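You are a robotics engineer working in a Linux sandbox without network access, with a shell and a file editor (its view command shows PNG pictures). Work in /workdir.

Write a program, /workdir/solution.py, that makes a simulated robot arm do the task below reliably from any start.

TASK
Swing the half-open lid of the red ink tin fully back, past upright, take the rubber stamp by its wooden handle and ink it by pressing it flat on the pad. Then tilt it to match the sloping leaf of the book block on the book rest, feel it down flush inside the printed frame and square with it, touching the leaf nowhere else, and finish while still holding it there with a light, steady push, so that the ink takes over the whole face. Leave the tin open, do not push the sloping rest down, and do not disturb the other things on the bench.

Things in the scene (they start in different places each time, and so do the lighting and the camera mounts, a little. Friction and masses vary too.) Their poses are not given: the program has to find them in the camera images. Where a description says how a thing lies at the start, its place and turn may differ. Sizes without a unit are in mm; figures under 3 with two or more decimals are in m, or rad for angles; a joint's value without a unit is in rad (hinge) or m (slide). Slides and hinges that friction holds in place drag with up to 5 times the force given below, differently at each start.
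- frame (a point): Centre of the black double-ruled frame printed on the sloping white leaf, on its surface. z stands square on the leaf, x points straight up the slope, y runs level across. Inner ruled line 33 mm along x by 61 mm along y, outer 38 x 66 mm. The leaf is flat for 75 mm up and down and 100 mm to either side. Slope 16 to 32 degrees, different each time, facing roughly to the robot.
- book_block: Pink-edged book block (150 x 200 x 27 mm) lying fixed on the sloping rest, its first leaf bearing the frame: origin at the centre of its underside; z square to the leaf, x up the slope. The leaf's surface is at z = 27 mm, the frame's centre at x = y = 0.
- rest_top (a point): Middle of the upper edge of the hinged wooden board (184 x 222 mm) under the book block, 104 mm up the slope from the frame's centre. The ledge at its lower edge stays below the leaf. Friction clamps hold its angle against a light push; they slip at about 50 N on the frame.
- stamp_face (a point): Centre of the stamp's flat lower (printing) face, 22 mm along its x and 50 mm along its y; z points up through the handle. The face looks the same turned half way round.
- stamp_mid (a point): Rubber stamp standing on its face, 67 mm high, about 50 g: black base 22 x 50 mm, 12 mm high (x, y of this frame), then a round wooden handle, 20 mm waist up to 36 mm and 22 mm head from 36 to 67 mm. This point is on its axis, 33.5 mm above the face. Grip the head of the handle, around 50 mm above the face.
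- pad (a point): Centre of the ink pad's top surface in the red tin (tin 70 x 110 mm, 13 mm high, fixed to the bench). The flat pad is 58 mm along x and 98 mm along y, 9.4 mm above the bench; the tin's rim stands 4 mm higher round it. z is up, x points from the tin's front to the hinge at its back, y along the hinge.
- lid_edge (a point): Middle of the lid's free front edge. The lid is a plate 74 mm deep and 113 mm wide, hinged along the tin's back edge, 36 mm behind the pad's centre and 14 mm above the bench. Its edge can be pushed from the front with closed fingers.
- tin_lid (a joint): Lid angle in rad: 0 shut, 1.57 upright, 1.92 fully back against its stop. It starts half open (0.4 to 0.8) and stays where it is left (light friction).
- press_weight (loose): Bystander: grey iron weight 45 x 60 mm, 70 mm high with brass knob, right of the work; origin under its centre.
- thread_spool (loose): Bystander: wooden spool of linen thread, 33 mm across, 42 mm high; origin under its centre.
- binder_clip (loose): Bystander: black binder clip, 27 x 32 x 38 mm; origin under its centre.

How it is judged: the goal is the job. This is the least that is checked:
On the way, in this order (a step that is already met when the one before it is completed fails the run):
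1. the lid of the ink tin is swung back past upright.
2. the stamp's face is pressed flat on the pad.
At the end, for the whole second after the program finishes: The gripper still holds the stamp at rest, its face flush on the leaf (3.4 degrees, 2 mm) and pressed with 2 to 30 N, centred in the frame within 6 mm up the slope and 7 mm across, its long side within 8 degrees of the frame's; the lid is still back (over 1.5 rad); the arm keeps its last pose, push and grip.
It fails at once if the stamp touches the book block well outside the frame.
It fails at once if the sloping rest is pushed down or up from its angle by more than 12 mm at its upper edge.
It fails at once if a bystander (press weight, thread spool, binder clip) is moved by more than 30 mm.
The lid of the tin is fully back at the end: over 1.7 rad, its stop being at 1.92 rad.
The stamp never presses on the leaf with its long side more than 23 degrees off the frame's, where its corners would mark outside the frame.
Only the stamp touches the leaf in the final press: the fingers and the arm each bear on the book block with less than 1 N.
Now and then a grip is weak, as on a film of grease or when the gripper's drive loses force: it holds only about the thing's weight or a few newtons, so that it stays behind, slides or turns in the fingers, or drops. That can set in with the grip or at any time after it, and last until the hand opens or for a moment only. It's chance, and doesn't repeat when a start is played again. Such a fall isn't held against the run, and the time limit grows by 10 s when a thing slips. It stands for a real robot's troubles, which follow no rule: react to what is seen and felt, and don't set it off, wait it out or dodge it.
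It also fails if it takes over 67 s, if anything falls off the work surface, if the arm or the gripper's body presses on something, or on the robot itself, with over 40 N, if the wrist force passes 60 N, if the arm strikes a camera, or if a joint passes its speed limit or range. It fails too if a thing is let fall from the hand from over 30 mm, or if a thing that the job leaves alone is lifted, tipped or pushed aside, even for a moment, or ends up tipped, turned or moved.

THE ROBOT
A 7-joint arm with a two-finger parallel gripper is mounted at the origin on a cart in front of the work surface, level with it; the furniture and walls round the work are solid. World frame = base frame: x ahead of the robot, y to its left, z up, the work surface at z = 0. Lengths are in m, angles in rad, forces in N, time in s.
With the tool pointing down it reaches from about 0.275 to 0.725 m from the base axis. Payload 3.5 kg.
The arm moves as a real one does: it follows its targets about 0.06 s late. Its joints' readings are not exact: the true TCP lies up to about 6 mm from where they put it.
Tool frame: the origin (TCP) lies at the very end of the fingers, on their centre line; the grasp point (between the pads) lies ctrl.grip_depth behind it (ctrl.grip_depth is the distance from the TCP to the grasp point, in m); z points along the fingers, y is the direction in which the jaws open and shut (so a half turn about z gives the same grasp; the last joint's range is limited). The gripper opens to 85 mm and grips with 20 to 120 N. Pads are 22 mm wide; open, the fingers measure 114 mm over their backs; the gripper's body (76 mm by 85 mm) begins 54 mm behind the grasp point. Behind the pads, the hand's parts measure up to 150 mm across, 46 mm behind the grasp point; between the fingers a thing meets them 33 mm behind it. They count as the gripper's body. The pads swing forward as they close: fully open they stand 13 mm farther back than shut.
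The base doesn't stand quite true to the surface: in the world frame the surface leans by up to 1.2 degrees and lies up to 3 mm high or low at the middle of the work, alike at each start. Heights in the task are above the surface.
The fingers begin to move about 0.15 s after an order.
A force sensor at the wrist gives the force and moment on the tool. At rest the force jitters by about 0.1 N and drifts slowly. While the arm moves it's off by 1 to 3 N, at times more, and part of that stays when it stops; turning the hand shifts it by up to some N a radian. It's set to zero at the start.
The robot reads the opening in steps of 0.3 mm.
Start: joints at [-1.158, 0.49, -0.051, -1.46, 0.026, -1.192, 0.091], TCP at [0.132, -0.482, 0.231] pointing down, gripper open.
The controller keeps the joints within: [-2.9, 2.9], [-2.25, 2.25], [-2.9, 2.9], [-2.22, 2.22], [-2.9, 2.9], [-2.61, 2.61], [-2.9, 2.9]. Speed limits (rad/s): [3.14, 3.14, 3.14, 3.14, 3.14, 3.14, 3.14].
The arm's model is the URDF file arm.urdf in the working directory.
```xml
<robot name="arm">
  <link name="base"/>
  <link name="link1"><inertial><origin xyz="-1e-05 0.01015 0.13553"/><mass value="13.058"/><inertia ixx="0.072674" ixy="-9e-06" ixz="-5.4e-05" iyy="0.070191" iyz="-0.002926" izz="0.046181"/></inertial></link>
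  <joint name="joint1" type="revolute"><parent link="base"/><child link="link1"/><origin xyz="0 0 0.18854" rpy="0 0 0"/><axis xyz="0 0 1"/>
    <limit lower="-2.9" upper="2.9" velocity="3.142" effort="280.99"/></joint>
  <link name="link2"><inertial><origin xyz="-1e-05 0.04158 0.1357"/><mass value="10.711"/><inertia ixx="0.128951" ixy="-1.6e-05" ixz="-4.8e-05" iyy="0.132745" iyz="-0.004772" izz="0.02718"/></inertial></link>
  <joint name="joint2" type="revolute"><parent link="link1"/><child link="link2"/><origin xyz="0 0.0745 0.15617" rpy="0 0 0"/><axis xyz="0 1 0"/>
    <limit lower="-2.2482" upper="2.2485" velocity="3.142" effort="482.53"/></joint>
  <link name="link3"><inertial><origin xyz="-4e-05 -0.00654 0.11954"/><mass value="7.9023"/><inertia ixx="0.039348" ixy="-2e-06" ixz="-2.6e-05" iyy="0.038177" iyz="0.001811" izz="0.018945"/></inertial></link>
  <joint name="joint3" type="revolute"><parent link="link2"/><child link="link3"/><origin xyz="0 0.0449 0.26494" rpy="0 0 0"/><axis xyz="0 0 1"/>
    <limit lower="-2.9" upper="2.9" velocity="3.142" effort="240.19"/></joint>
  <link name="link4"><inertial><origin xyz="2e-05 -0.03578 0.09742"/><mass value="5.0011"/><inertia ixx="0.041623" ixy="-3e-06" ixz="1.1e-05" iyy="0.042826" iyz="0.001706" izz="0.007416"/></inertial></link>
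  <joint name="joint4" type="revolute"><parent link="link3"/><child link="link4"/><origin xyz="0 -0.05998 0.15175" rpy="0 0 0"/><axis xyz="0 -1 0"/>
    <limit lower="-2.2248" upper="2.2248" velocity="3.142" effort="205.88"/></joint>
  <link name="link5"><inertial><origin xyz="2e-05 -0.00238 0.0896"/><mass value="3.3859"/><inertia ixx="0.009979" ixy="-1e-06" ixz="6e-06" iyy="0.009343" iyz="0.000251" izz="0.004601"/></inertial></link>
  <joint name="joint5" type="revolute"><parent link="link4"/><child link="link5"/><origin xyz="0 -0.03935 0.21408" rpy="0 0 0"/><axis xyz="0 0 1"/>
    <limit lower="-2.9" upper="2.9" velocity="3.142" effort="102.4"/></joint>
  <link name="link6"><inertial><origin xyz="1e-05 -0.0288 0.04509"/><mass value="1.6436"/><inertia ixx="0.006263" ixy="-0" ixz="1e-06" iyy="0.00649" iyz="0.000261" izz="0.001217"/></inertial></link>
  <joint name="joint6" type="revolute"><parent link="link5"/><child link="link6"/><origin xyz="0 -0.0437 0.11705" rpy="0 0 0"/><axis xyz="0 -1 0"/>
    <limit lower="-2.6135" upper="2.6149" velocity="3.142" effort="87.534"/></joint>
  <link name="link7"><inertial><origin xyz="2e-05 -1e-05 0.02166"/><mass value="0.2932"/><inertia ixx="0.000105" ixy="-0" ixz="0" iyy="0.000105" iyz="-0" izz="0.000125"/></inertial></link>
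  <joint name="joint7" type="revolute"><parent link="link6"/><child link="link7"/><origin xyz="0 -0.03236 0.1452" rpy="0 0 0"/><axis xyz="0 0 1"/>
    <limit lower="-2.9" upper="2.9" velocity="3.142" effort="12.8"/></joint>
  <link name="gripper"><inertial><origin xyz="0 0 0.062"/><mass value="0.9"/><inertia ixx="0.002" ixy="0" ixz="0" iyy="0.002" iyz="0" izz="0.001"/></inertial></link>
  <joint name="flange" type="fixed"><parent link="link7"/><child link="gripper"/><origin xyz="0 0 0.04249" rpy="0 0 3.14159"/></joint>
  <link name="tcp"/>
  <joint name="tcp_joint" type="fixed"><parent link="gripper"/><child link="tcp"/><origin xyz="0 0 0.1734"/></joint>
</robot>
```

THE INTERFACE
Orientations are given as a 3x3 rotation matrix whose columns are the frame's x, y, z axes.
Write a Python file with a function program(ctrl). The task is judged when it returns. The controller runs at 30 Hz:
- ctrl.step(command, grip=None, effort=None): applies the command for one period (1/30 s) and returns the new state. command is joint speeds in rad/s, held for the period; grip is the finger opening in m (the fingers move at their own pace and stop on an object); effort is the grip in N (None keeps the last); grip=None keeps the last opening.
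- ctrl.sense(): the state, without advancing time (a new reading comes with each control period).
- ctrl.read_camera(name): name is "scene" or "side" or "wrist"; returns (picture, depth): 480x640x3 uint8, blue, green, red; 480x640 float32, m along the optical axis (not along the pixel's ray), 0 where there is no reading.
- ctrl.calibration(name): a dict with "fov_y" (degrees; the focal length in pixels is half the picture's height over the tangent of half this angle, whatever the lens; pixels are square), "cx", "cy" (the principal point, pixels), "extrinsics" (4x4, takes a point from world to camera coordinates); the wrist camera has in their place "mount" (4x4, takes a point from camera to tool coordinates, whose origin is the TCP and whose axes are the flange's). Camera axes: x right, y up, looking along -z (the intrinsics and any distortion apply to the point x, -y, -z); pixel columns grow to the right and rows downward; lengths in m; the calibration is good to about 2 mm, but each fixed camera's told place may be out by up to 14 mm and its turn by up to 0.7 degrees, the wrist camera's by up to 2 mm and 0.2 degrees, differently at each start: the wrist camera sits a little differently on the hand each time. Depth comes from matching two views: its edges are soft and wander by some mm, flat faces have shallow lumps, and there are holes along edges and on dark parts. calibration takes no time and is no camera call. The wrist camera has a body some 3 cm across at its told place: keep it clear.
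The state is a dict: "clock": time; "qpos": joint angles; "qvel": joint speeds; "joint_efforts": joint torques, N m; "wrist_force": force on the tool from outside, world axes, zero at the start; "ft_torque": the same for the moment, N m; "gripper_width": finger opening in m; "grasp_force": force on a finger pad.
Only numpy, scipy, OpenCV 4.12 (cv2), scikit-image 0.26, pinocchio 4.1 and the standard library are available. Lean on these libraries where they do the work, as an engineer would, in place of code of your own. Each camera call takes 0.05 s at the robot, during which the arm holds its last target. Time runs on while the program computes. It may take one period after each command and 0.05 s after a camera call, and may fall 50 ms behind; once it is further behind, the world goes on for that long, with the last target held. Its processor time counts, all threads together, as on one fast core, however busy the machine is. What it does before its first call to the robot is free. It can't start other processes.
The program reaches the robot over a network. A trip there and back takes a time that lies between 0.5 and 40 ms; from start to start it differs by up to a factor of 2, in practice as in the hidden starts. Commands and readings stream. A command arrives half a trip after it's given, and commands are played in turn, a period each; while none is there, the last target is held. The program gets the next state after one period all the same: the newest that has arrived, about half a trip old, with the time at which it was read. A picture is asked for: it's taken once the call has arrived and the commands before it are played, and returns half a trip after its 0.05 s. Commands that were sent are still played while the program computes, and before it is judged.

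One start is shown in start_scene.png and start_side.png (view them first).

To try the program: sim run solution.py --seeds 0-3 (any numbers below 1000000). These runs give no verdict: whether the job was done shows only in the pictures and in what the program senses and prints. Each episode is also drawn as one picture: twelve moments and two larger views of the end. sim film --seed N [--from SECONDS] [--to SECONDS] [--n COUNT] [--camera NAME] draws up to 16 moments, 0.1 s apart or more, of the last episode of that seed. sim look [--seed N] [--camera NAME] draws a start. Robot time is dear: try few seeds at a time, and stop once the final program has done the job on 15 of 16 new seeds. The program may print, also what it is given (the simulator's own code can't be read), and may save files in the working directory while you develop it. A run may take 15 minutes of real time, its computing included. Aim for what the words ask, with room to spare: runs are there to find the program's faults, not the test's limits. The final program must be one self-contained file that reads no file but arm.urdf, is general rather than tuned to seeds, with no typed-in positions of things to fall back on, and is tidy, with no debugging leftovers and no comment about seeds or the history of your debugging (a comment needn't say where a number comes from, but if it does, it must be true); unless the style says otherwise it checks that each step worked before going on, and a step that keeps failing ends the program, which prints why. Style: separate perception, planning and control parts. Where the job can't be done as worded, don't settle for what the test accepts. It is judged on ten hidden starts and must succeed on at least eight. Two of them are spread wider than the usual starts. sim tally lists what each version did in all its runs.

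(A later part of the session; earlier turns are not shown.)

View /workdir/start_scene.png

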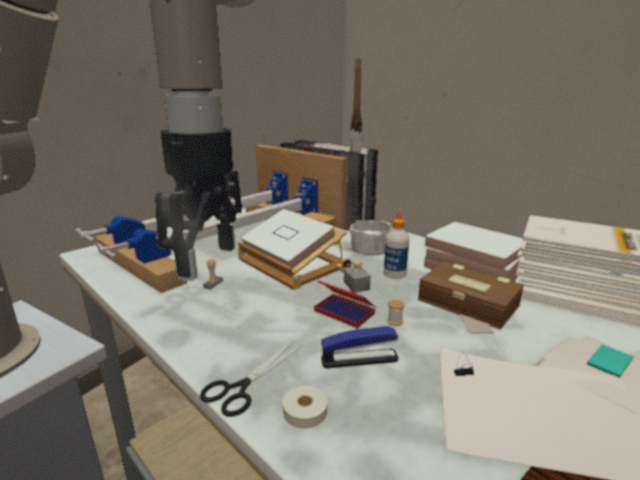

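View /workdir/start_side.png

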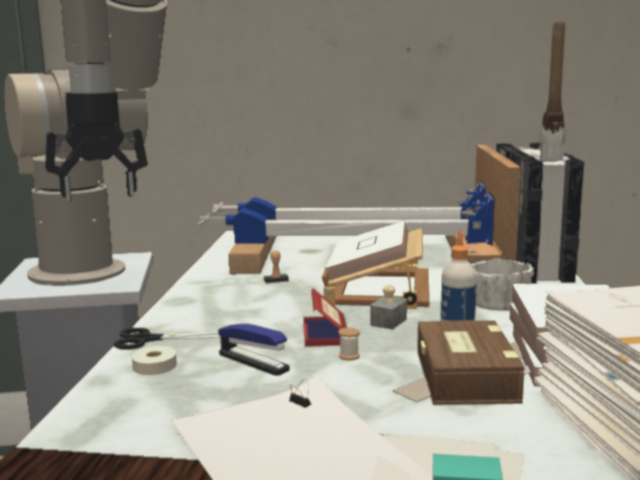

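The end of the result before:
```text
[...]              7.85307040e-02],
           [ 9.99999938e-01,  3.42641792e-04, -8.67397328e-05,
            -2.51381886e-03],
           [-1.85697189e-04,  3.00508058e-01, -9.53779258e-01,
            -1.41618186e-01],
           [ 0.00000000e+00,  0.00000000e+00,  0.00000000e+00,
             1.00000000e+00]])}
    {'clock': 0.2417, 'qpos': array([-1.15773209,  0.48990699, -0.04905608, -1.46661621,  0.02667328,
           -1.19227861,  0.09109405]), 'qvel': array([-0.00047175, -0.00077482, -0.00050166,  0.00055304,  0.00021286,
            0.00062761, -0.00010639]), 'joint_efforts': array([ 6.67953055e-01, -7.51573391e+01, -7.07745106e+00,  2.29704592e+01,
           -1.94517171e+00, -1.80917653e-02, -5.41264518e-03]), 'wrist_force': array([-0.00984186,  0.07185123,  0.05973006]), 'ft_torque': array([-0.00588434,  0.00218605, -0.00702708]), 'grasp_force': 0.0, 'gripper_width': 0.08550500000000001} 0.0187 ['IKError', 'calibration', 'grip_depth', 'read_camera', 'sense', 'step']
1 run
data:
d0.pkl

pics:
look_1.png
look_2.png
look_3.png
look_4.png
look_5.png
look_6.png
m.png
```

```bash
cd /workdir; cat > dev/v0.py <<'E'
import numpy as np,pickle,cv2,pinocchio as pin
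d=pickle.load(open('data/d0.pkl','rb'))
def cloud(D,c,T):
    f=240/np.tan(np.radians(c['fov_y'])/2); v,u=np.mgrid[:480,:640]
    P=np.stack([(u-c['cx'])/f*D,-(v-c['cy'])/f*D,-D],-1)
    return P@T[:3,:3].T+T[:3,3]
outs=[];o2=[]
for n in('scene','side'):
    (I,D),c=d[n];T=np.linalg.inv(c['extrinsics']);print(T[:3,3])
    P=cloud(D,c,T);m=(D>0)&(P[...,2]<.4)&(P[...,2]>-.05)
    o=np.zeros((700,700,3),np.uint8);p=P[m];col=I[m];k=np.argsort(p[:,2])
    for q,cc in zip(p[k],col[k]): cv2.circle(o,(int(350-q[1]*500),int(650-q[0]*500)),1,cc.tolist(),-1)
    for x in np.arange(0,1.3,.1): cv2.line(o,(0,int(650-x*500)),(700,int(650-x*500)),(0,90,0),1)
    for y in np.arange(-.7,.7,.1): cv2.line(o,(int(350-y*500),0),(int(350-y*500),700),(0,90,0) if abs(y)>.01 else (0,0,255),1)
    outs.append(o)
    z=cv2.applyColorMap(np.clip((P[...,2]+.02)/.12*255,0,255).astype(np.uint8),cv2.COLORMAP_JET);z[D==0]=0
    o2.append(cv2.resize(z,(700,525)))
cv2.imwrite('pics/m.png',np.vstack([np.hstack(outs),np.hstack(o2)]))
cv2.imwrite('pics/w.png',d['wrist'][0][0])
m=pin.buildModelFromUrdf('arm.urdf');da=m.createData();pin.framesForwardKinematics(m,da,np.array([-1.158, 0.49, -0.051, -1.46, 0.026, -1.192, 0.091]));print(da.oMf[m.getFrameId('tcp')])
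E
python3 dev/v0.py
```

View /workdir/pics/m.png

View /workdir/pics/w.png

```text
[-0.15439017 -0.83946853  0.45891295]
[ 0.34977031 -1.64501668  0.48027591]
  R =
    0.264013    -0.964519  0.000241262
   -0.964519    -0.264013 -0.000173679
 0.000231213 -0.000186848           -1
  p =   0.13212 -0.482317  0.231273
```

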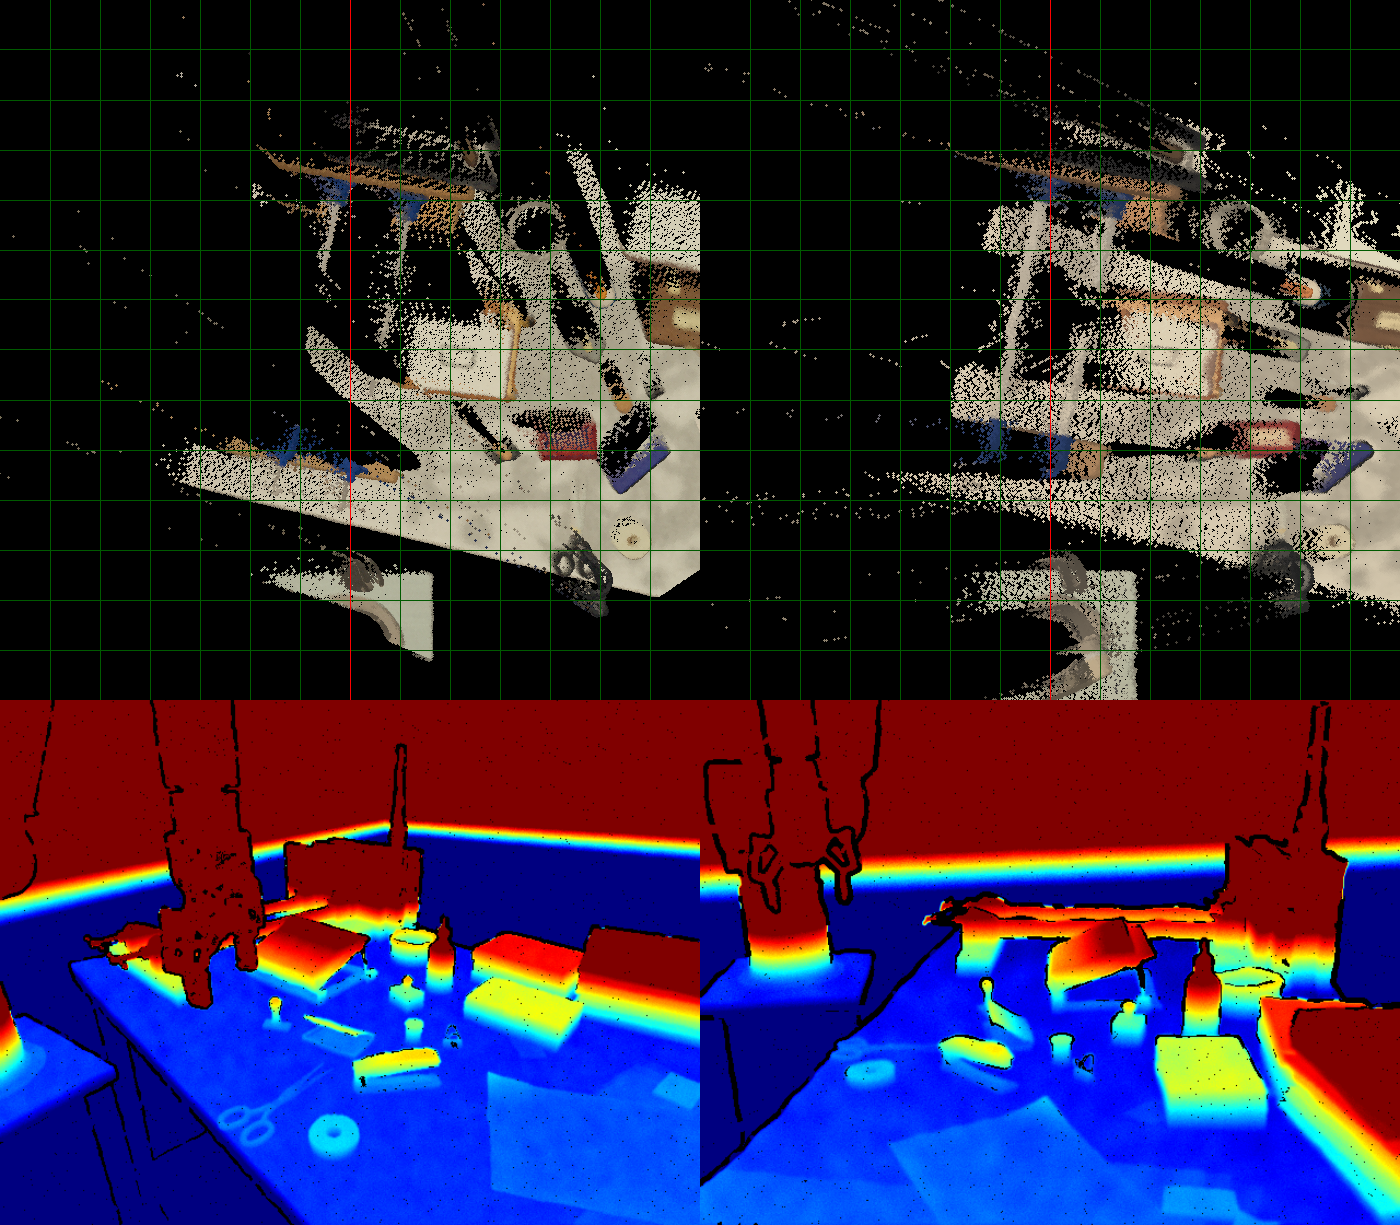

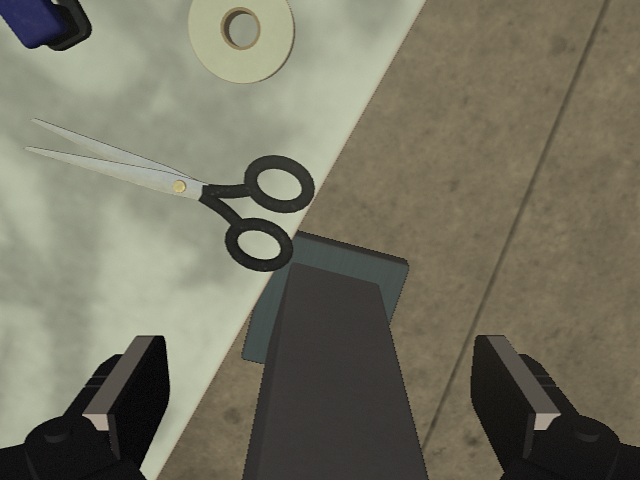

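```bash
cd /workdir; cat > dev/survey.py <<'E'
import numpy as np, pickle, pinocchio as pin, time, os
from scipy.spatial.transform import Rotation as Rot
M=pin.buildModelFromUrdf('arm.urdf');DA=M.createData();F=M.getFrameId('tcp')
def fk(q):
    pin.framesForwardKinematics(M,DA,q);return DA.oMf[F].homogeneous.copy()
def ik(T,q):
    q=q.copy()
    for i in range(60):
        C=fk(q);e=np.r_[T[:3,3]-C[:3,3],pin.log3(T[:3,:3]@C[:3,:3].T)]
        J=pin.computeFrameJacobian(M,DA,q,F,pin.LOCAL_WORLD_ALIGNED)
        Ji=J.T@np.linalg.inv(J@J.T+1e-4*np.eye(6));n=np.zeros(7);n[2]=-.3*q[2]
        d=Ji@e+n-Ji@J@n;q+=d*min(1,.3/abs(d).max())
    return q
def pose(p,yaw,tilt=0):
    T=np.eye(4);T[:3,:3]=Rot.from_euler('ZY',[yaw,-tilt]).as_matrix()@np.diag([1,-1,-1]);T[:3,3]=p;return T
def program(ctrl):
    d={}
    for n in ("scene","side"):
        d[n]=(ctrl.read_camera(n),ctrl.calibration(n))
    q=ctrl.sense()['qpos'].copy();d['w']=[]
    def go(T,t):
        nonlocal q
        q1=ik(T,q);N=int(t*30);s=np.linspace(0,1,N+1);s=s**3*(10-15*s+6*s*s)
        for k in np.diff(s): st=ctrl.step((q1-q)*k*30)
        q=q1
        L=[]
        for i in range(9): st=ctrl.step(np.zeros(7));L.append(np.abs(st['qpos']-q).max())
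        print(q.round(2),np.round(L,4),(st['qpos']-q).round(4),st['wrist_force'].round(2))
        d['w'].append((ctrl.read_camera('wrist'),ctrl.calibration('wrist'),fk(ctrl.sense()['qpos'])))
    go(pose([.43,-.27,.40],-.4,.25),1.3)
    go(pose([.50,-.21,.20],-.3,.5),1.3)
    go(pose([.36,-.38,.19],-.3,.25),1.3)
    go(pose([.34,-.2,.19],-.3,.25),1.3)
    k=len(os.listdir('data'))
    pickle.dump(d,open('data/s_%d.pkl'%(int(abs(d['scene'][1]['extrinsics'][0,3])*1e7)),'wb'))
E
sim run dev/survey.py --seeds 1-6; ls -tr data
```

```text
seed 1: ran (8.22 s)
  peaks (forces smoothed over 0.04 s; joint_speed as a share of its limit): {'wrist_N': 1.74, 'joint_speed': 0.46}
  printed:
    [-0.46  0.21  0.   -1.37  0.02 -1.32 -0.06] [0.0045 0.0044 0.0045 0.0048 0.005  0.0052 0.0054 0.0056 0.0057] [-0.     -0.0008 -0.0023  0.0057 -0.0006  0.      0.    ] [-0.16  0.21  0.07]
    [-0.29  0.3  -0.   -2.02 -0.01 -0.32  0.02] [0.0079 0.008  0.0082 0.0079 0.0079 0.0081 0.008  0.008  0.008 ] [-0.0005  0.0008 -0.0008  0.008  -0.0012 -0.0004 -0.0002] [-0.02  0.4   0.22]
    [-0.79  0.42  0.   -1.71  0.16 -0.8  -0.59] [0.0057 0.0057 0.0057 0.0057 0.0056 0.0057 0.0057 0.0057 0.0056] [-0.0001  0.0004 -0.0016  0.0056 -0.0014  0.0002  0.    ] [0.14 0.35 0.25]
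    [-0.42  0.13 -0.   -2.15  0.05 -0.62 -0.15] [0.0068 0.0069 0.007  0.0069 0.007  0.0069 0.0069 0.007  0.007 ] [ 0.0009 -0.0009 -0.0024  0.007  -0.0008 -0.0002  0.    ] [ 0.19  0.31 -0.11]
seed 2: ran (8.19 s)
  peaks (forces smoothed over 0.04 s; joint_speed as a share of its limit): {'wrist_N': 1.74, 'joint_speed': 0.46}
  printed:
    [-0.46  0.21  0.   -1.37  0.02 -1.32 -0.06] [0.0046 0.0045 0.0046 0.0048 0.005  0.0052 0.0054 0.0056 0.0058] [-0.     -0.0009 -0.0023  0.0058 -0.0006  0.      0.    ] [-0.08 -0.11 -0.07]
    [-0.29  0.3  -0.   -2.02 -0.01 -0.32  0.02] [0.0079 0.008  0.0082 0.0079 0.0079 0.0081 0.008  0.008  0.008 ] [-0.0005  0.0008 -0.0007  0.008  -0.0012 -0.0004 -0.0002] [ 0.12 -0.23  0.17]
    [-0.79  0.42  0.   -1.71  0.16 -0.8  -0.59] [0.0057 0.0058 0.0057 0.0057 0.0057 0.0057 0.0058 0.0057 0.0057] [-0.0001  0.0004 -0.0016  0.0057 -0.0014  0.0002  0.    ] [ 0.11 -0.16 -0.32]
    [-0.42  0.13 -0.   -2.15  0.05 -0.62 -0.15] [0.0068 0.0069 0.007  0.007  0.007  0.007  0.0069 0.007  0.007 ] [ 0.0009 -0.0009 -0.0023  0.007  -0.0008 -0.0001 -0.    ] [ 0.06  0.1  -0.1 ]
seed 3: ran (8.2 s)
  peaks (forces smoothed over 0.04 s; joint_speed as a share of its limit): {'wrist_N': 1.74, 'joint_speed': 0.46}
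  printed:
    [-0.46  0.21  0.   -1.37  0.02 -1.32 -0.06] [0.0046 0.0045 0.0046 0.0049 0.005  0.0052 0.0054 0.0056 0.0058] [-0.0001 -0.0009 -0.0023  0.0058 -0.0006  0.      0.    ] [-0.19 -0.25 -0.02]
    [-0.29  0.3  -0.   -2.02 -0.01 -0.32  0.02] [0.0079 0.008  0.0082 0.008  0.0079 0.0081 0.008  0.008  0.008 ] [-0.0005  0.0008 -0.0008  0.008  -0.0012 -0.0004 -0.0002] [-0.18 -0.17 -0.16]
    [-0.79  0.42  0.   -1.71  0.16 -0.8  -0.59] [0.0057 0.0058 0.0057 0.0057 0.0057 0.0057 0.0058 0.0057 0.0057] [-0.0001  0.0004 -0.0016  0.0057 -0.0014  0.0002  0.    ] [-0.07 -0.05 -0.2 ]
    [-0.42  0.13 -0.   -2.15  0.05 -0.62 -0.15] [0.0068 0.0069 0.007  0.007  0.007  0.007  0.007  0.007  0.007 ] [ 0.0009 -0.0009 -0.0024  0.007  -0.0008 -0.0001  0.    ] [-0.22 -0.32 -0.06]
seed 4: ran (8.17 s)
  peaks (forces smoothed over 0.04 s; joint_speed as a share of its limit): {'wrist_N': 1.74, 'joint_speed': 0.46}
  printed:
    [-0.46  0.21  0.   -1.37  0.02 -1.32 -0.06] [0.0045 0.0044 0.0046 0.0049 0.005  0.0052 0.0054 0.0057 0.0058] [-0.     -0.0008 -0.0023  0.0058 -0.0006  0.      0.    ] [ 0.14 -0.17 -0.19]
    [-0.29  0.3  -0.   -2.02 -0.01 -0.32  0.02] [0.0078 0.0081 0.0081 0.0079 0.008  0.0081 0.008  0.008  0.008 ] [-0.0005  0.0008 -0.0008  0.008  -0.0012 -0.0004 -0.0002] [ 0.52 -0.2   0.01]
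    [-0.79  0.42  0.   -1.71  0.16 -0.8  -0.59] [0.0057 0.0057 0.0057 0.0057 0.0057 0.0057 0.0058 0.0057 0.0057] [-0.0002  0.0005 -0.0016  0.0057 -0.0014  0.0001  0.    ] [-0.08  0.13 -0.19]
    [-0.42  0.13 -0.   -2.15  0.05 -0.62 -0.15] [0.0068 0.007  0.007  0.0069 0.007  0.0069 0.0069 0.007  0.007 ] [ 0.0009 -0.0008 -0.0024  0.007  -0.0008 -0.0001 -0.    ] [ 0.06 -0.23 -0.05]
seed 5: ran (8.15 s)
  peaks (forces smoothed over 0.04 s; joint_speed as a share of its limit): {'wrist_N': 1.74, 'joint_speed': 0.46}
  printed:
    [-0.46  0.21  0.   -1.37  0.02 -1.32 -0.06] [0.0045 0.0044 0.0046 0.0049 0.0051 0.0052 0.0054 0.0057 0.0058] [-0.     -0.0008 -0.0023  0.0058 -0.0006  0.      0.0001] [-0.1  -0.26  0.21]
    [-0.29  0.3  -0.   -2.02 -0.01 -0.32  0.02] [0.0079 0.0081 0.0081 0.0079 0.008  0.0081 0.008  0.008  0.008 ] [-0.0005  0.0008 -0.0008  0.008  -0.0012 -0.0004 -0.0002] [-0.5  -0.29 -0.14]
    [-0.79  0.42  0.   -1.71  0.16 -0.8  -0.59] [0.0058 0.0057 0.0057 0.0057 0.0057 0.0057 0.0057 0.0057 0.0057] [-0.0002  0.0004 -0.0017  0.0057 -0.0014  0.0001  0.    ] [-0.22  0.15 -0.07]
    [-0.42  0.13 -0.   -2.15  0.05 -0.62 -0.15] [0.0068 0.007  0.007  0.007  0.007  0.007  0.007  0.007  0.007 ] [ 0.0009 -0.0009 -0.0023  0.007  -0.0008 -0.0001  0.    ] [-0.26 -0.38 -0.13]
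seed 6: ran (8.2 s)
  peaks (forces smoothed over 0.04 s; joint_speed as a share of its limit): {'wrist_N': 1.74, 'joint_speed': 0.46}
  printed:
    [-0.46  0.21  0.   -1.37  0.02 -1.32 -0.06] [0.0045 0.0044 0.0045 0.0048 0.005  0.0052 0.0054 0.0056 0.0057] [-0.     -0.0009 -0.0023  0.0057 -0.0006  0.      0.    ] [-0.57 -0.13 -0.32]
    [-0.29  0.3  -0.   -2.02 -0.01 -0.32  0.02] [0.0078 0.008  0.0082 0.0079 0.0079 0.0081 0.008  0.008  0.008 ] [-0.0006  0.0008 -0.0008  0.008  -0.0012 -0.0004 -0.0002] [-0.22 -0.22  0.06]
    [-0.79  0.42  0.   -1.71  0.16 -0.8  -0.59] [0.0057 0.0057 0.0057 0.0057 0.0056 0.0057 0.0057 0.0057 0.0056] [-0.0001  0.0004 -0.0016  0.0056 -0.0014  0.0002  0.    ] [-0.44  0.07 -0.11]
    [-0.42  0.13 -0.   -2.15  0.05 -0.62 -0.15] [0.0068 0.0069 0.007  0.0069 0.007  0.0069 0.0069 0.007  0.0069] [ 0.0009 -0.0009 -0.0024  0.0069 -0.0008 -0.0001 -0.    ] [-0.34 -0.15 -0.05]
seed 1 drawn, picture: /workdir/pics/film_7_1.png
seed 2 drawn, picture: /workdir/pics/film_7_2.png
seed 3 drawn, picture: /workdir/pics/film_7_3.png
seed 4 drawn, picture: /workdir/pics/film_7_4.png
seed 5 drawn, picture: /workdir/pics/film_7_5.png
seed 6 drawn, picture: /workdir/pics/film_7_6.png
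6 run
d0.pkl
s_6085584.pkl
s_5951293.pkl
s_6064553.pkl
s_6077572.pkl
s_5983804.pkl
s_5932890.pkl
```

```bash
cd /workdir; i=1; for f in $(ls -tr data/s_*); do mv $f data/sv$i.pkl; i=$((i+1)); done; python3 -c "
import pickle,cv2,numpy as np
R=[]
for i in (1,3,4):
    d=pickle.load(open(f'data/sv{i}.pkl','rb'));R.append(np.hstack([w[0][0] for w in d['w'][:3]]))
cv2.imwrite('pics/m.png',np.vstack(R))
R=[]
for i in (1,3,4):
    d=pickle.load(open(f'data/sv{i}.pkl','rb'));r=[]
    for (I,D),c,T in d['w'][:3]:
        T=T@c['mount'];f=240/np.tan(np.radians(c['fov_y'])/2); v,u=np.mgrid[:480,:640]
        P=np.stack([(u-c['cx'])/f*D,-(v-c['cy'])/f*D,-D],-1)@T[:3,:3].T+T[:3,3]
        z=cv2.applyColorMap(np.clip((P[...,2]+.02)/.12*255,0,255).astype(np.uint8),cv2.COLORMAP_JET);z[D==0]=0;r.append(z)
        print(D[D>0].min())
    R.append(np.hstack(r))
cv2.imwrite('pics/w.png',np.vstack(R))
"
```

View /workdir/pics/m.png

View /workdir/pics/w.png

```text
0.08071385
0.08082491
0.08076679
0.07861439
0.0786409
0.079086885
0.08177638
0.08149883
0.081941746
```

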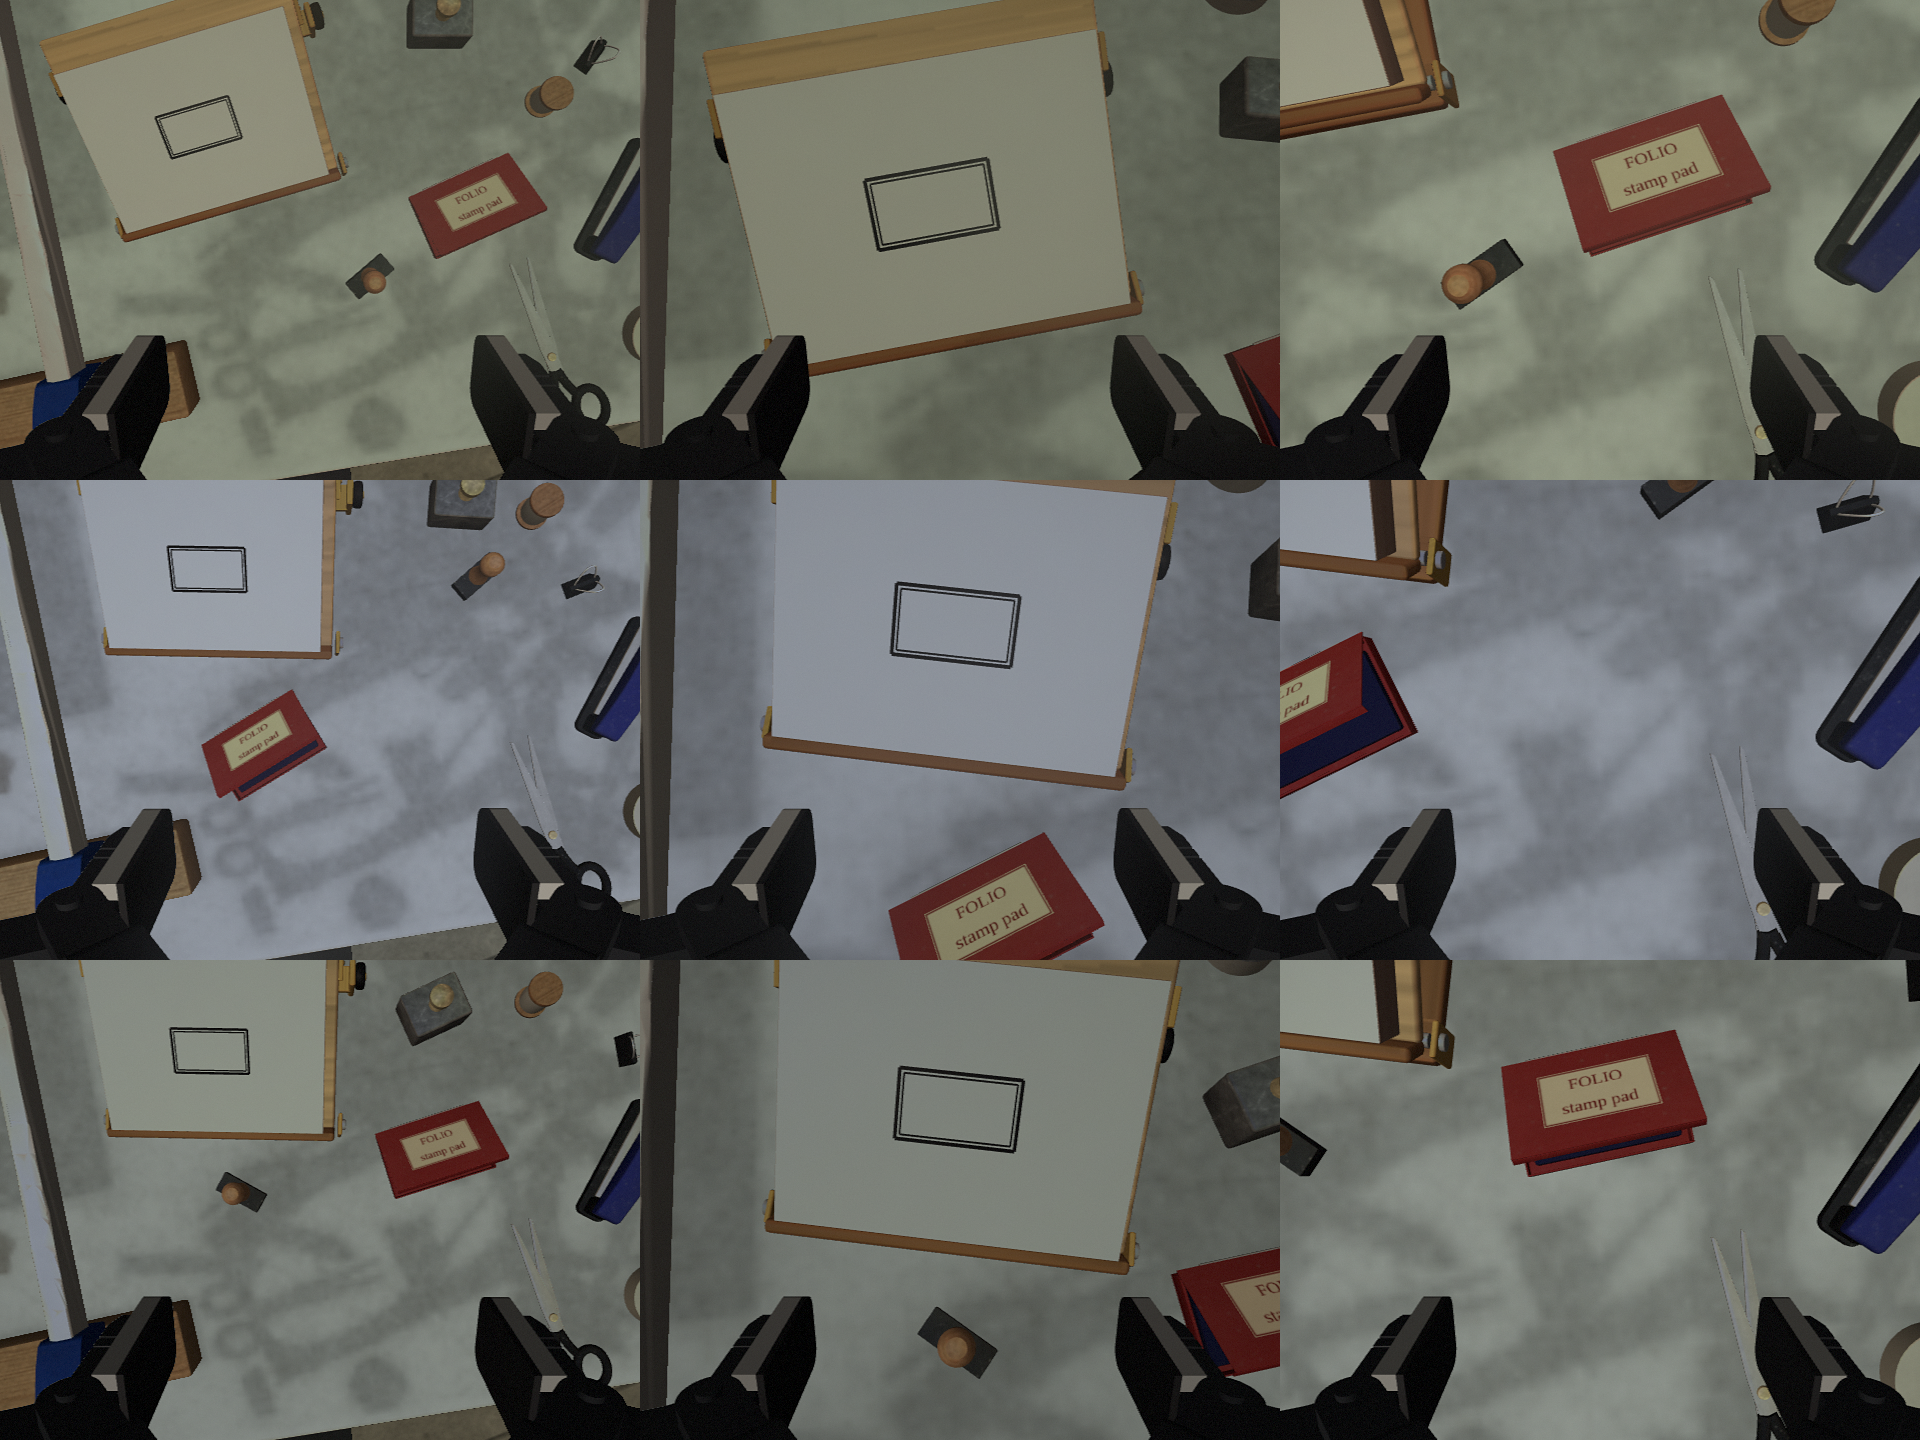

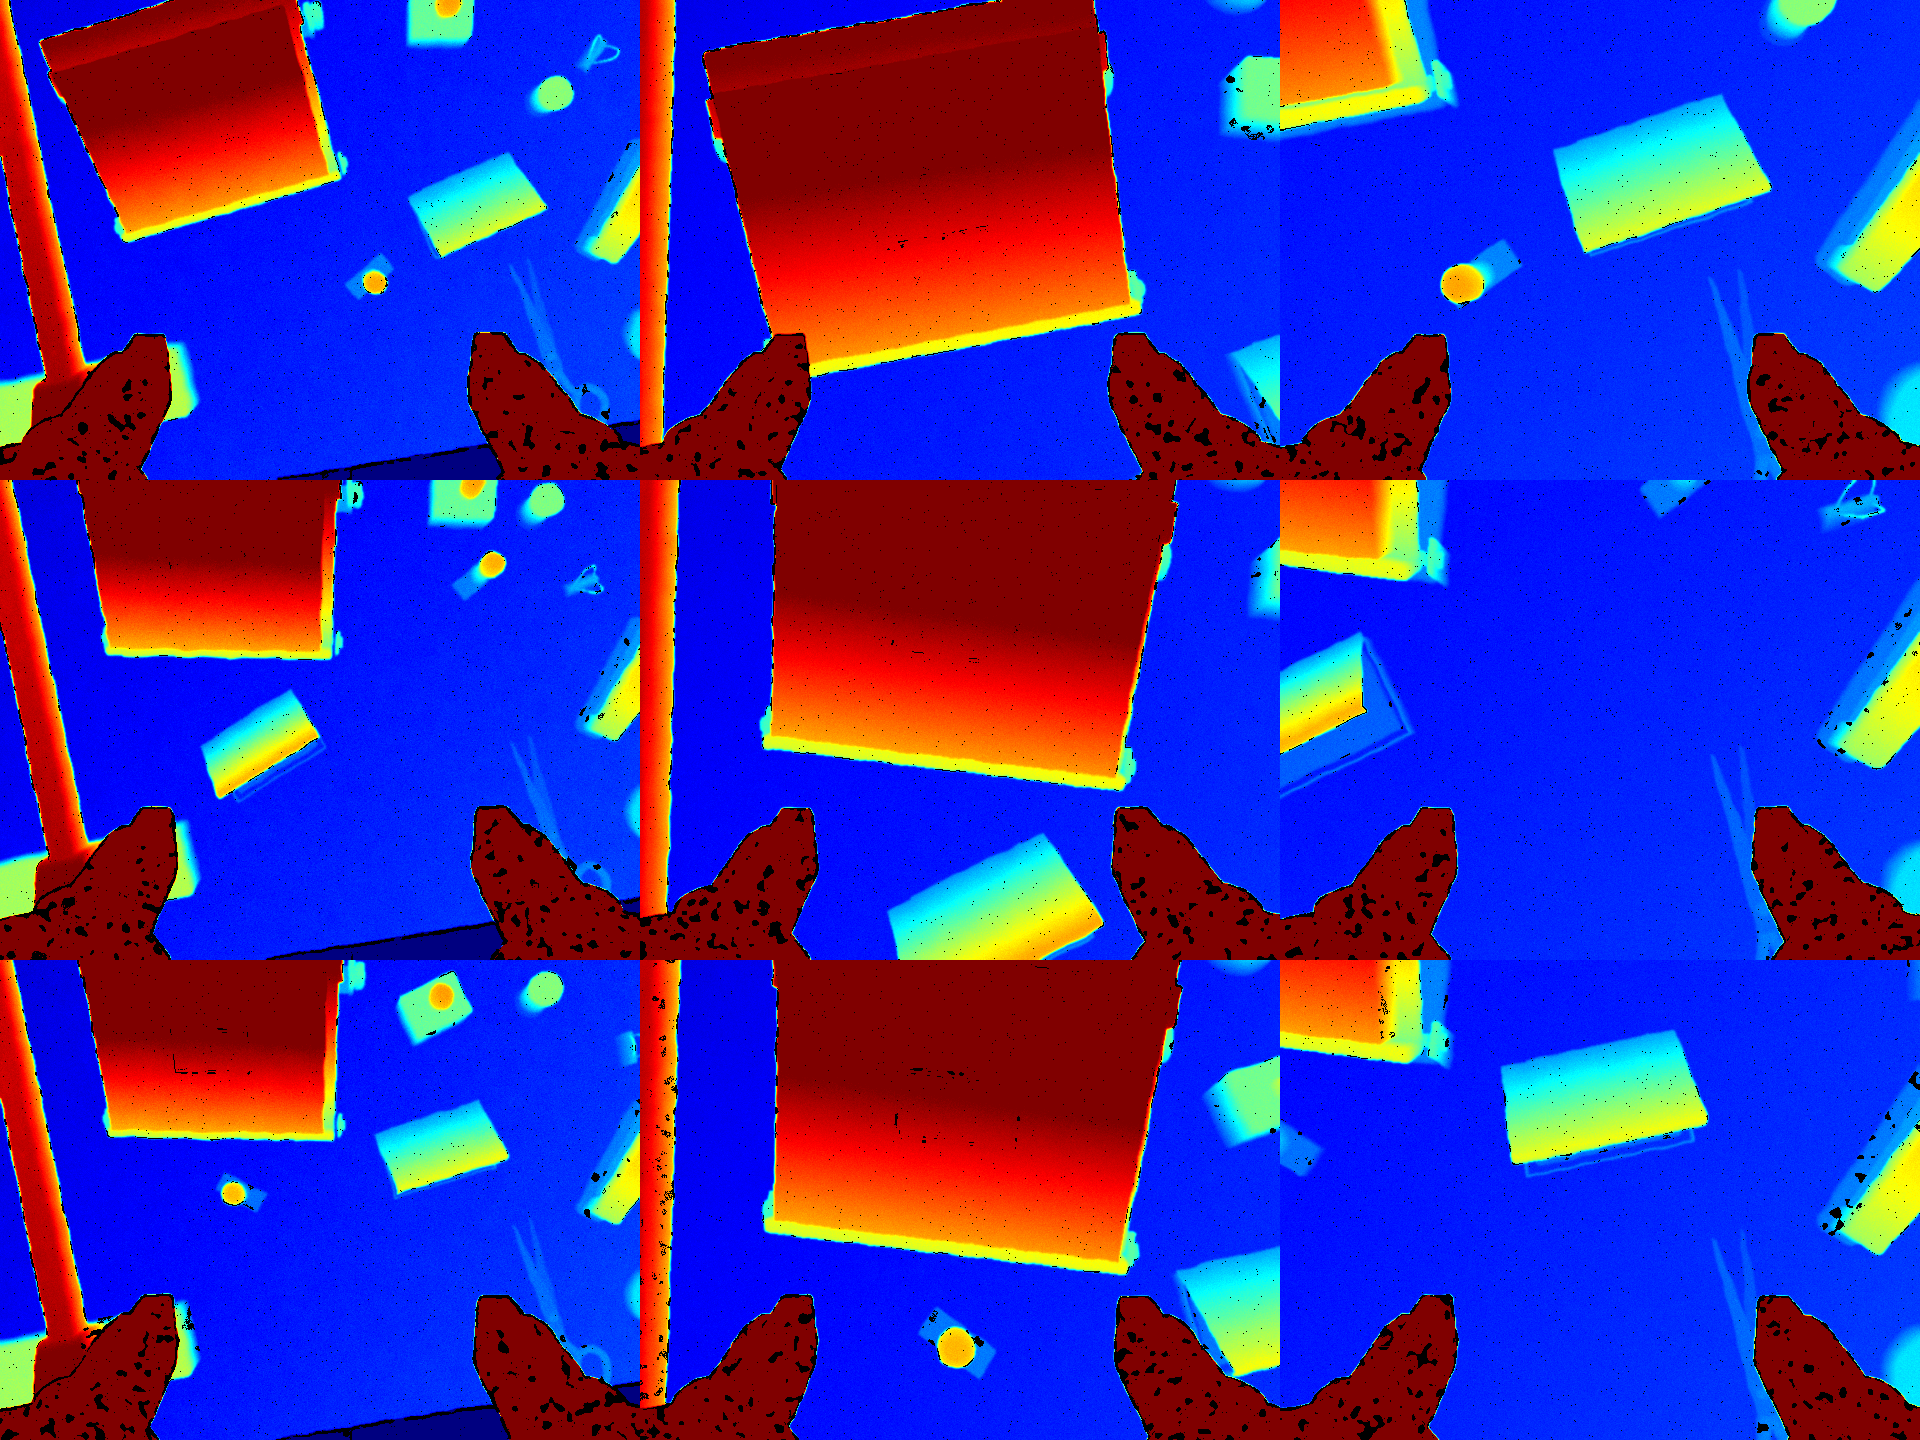

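```bash
cd /workdir; cat > dev/v1.py <<'E'
import pickle,cv2,numpy as np
np.set_printoptions(precision=4,suppress=True)
def cloud(w):
    (I,D),c,T=w;T=T@c['mount'];f=240/np.tan(np.radians(c['fov_y'])/2); v,u=np.mgrid[:480,:640]
    return np.stack([(u-c['cx'])/f*D,-(v-c['cy'])/f*D,-D],-1)@T[:3,:3].T+T[:3,3],T,f,c
def plane(p,t):
    q=p
    for tt in (4*t,2*t,t,t):
        c=q.mean(0);n=np.linalg.svd(q-c,full_matrices=False)[2][2];n*=np.sign(n[2]);q=p[abs((p-c)@n)<tt]
    return c,n,((q-c)@n).std()
for i in range(1,7):
    d=pickle.load(open(f'data/sv{i}.pkl','rb'));print(i)
    for k,w in enumerate(d['w']):
        P,T,f,c=cloud(w);I,D=w[0];m=(D>.2)&(abs(P[...,2])<.015)
        c0,n,s=plane(P[m][::20],.002);print('  bench',k,np.degrees(n[:2]),'z@',(c0[2]-(np.array([.45,-.3])-c0[:2])@n[:2])*1e3,s*1e3)
        if k<2:
            g=cv2.cvtColor(I,cv2.COLOR_BGR2GRAY);b=(g<.6*cv2.medianBlur(g,31)).astype(np.uint8)
            cs=[x for x in cv2.findContours(b,cv2.RETR_EXTERNAL,cv2.CHAIN_APPROX_NONE)[0] if cv2.contourArea(x)>2000 and len(cv2.approxPolyDP(x,4,True))==4]
            for x in cs:
                mm=np.zeros_like(g);cv2.fillPoly(mm,[x],1);mm=cv2.dilate(mm,np.ones((61,61)))
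                c1,n1,s=plane(P[(mm>0)&(D>0)],.002);u=x[:,0].astype(float)
                r=np.c_[(u[:,0]-c['cx'])/f,-(u[:,1]-c['cy'])/f,-np.ones(len(u))]@T[:3,:3].T
                p=T[:3,3]+r*(((c1-T[:3,3])@n1)/(r@n1))[:,None];y=np.cross(n1,[0,0,1]);y/=np.linalg.norm(y);xx=np.cross(y,n1)
                R=cv2.minAreaRect((np.c_[(p-c1)@xx,(p-c1)@y]*1e3).astype(np.float32))
                print('     frame',c1+(R[0][0]*xx+R[0][1]*y)/1e3,np.round(R[1],1),round(R[2],1),'slope',np.degrees(np.arccos(n1[2])).round(2),np.degrees(np.arctan2(-n1[1],-n1[0])).round(2),s*1e3)
d=pickle.load(open('data/sv1.pkl','rb'));e=pickle.load(open('data/sv4.pkl','rb'))
a=d['w'][2][0][0][220:330,140:260];b=e['w'][1][0][0][330:440,250:370]
c=cv2.imread('start_side.png')[235:290,245:305]
cv2.imwrite('pics/m.png',np.hstack([cv2.resize(cv2.convertScaleAbs(x,alpha=al),(600,550),interpolation=cv2.INTER_CUBIC) for x,al in((a,1.8),(b,1.8),(c,1))]))
E
python3 dev/v1.py
```

View /workdir/pics/m.png

```text
1
  bench 0 [0.6775 0.4332] z@ -2.3527415726353027 0.8858821820589331
     frame [ 0.5783 -0.2196  0.093 ] [40.3 67.8] 1.5 slope 20.57 -8.17 0.8276289504699648
  bench 1 [0.6628 0.5309] z@ -0.9339783014486681 0.7392100344222932
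     frame [ 0.5782 -0.2192  0.0943] [40.2 68. ] 1.7 slope 20.43 -8.36 0.6847051140965135
  bench 2 [0.6734 0.3629] z@ -1.9900271428498293 0.7346617712930679
  bench 3 [0.6645 0.4258] z@ -1.6500119813214902 0.7282648873344983
2
  bench 0 [0.6651 0.3748] z@ 0.26833630554090465 0.8669855078095354
     frame [ 0.5643 -0.2662  0.0921] [40.1 67.5] 1.8 slope 17.0 -15.9 0.8329628428080519
  bench 1 [0.6553 0.4627] z@ 1.120443141016824 0.7417711491847774
     frame [ 0.5642 -0.2656  0.0929] [40.1 67.7] 2.1 slope 17.04 -16.13 0.6898988040418156
  bench 2 [0.6688 0.3188] z@ 0.016611492015873933 0.7245982255287218
  bench 3 [0.6504 0.3676] z@ 0.2243429446412851 0.7302755657936557
3
  bench 0 [0.684  0.4492] z@ -2.8221489823051598 0.8737759026715034
     frame [ 0.6047 -0.2402  0.0968] [40.3 67.7] 1.6 slope 25.34 -25.65 0.8199324352273889
  bench 1 [0.677  0.5447] z@ -1.2722950087418572 0.7499987078733005
     frame [ 0.6053 -0.2397  0.0983] [40.  67.8] 1.8 slope 25.35 -25.73 0.6934658134246808
  bench 2 [0.6807 0.3739] z@ -2.886313271277335 0.7390304187096163
  bench 3 [0.6816 0.4261] z@ -2.5389188429475307 0.7297468583229663
4
  bench 0 [0.6684 0.5436] z@ -2.6400490913799017 0.8854441681863028
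     frame [ 0.6023 -0.2416  0.097 ] [40.3 67.8] 1.6 slope 25.43 -25.75 0.8252981153505023
  bench 1 [0.6334 0.5948] z@ -1.4495277507599298 0.7479415153646009
     frame [ 0.6025 -0.2407  0.0983] [40.1 67.9] 1.9 slope 25.34 -25.83 0.695667802703961
  bench 2 [0.6487 0.479 ] z@ -2.5955563767704652 0.733781923391955
  bench 3 [0.643  0.5329] z@ -1.89859092277533 0.7358450252095704
5
  bench 0 [0.6364 0.4749] z@ -0.86515538217377 0.8767685360995016
     frame [ 0.5716 -0.2762  0.0902] [40.2 67.5] 2.3 slope 16.56 -22.55 0.8260546495831467
  bench 1 [0.6072 0.5306] z@ 0.3615975952238285 0.7510535603527371
     frame [ 0.5718 -0.2751  0.0915] [39.9 67.7] 2.4 slope 16.53 -22.54 0.6954499689597454
  bench 2 [0.6329 0.3993] z@ -1.308789225449393 0.7304081657414662
  bench 3 [0.6209 0.458 ] z@ -0.819733547142413 0.7362200836677925
6
  bench 0 [0.6793 0.4162] z@ -0.1537852631179927 0.8712069445708742
     frame [ 0.594  -0.2309  0.105 ] [40.3 67.7] 1.1 slope 31.29 -19.26 0.8180499875884087
  bench 1 [0.6718 0.5002] z@ 0.9977805478118562 0.7386335484623866
     frame [ 0.5939 -0.2304  0.1061] [40.2 67.8] 1.3 slope 31.48 -19.37 0.675322143148931
  bench 2 [0.6771 0.3457] z@ -0.11968333540128681 0.737556584980587
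  bench 3 [0.6657 0.3983] z@ 0.18324161692034482 0.7329329074282915
```

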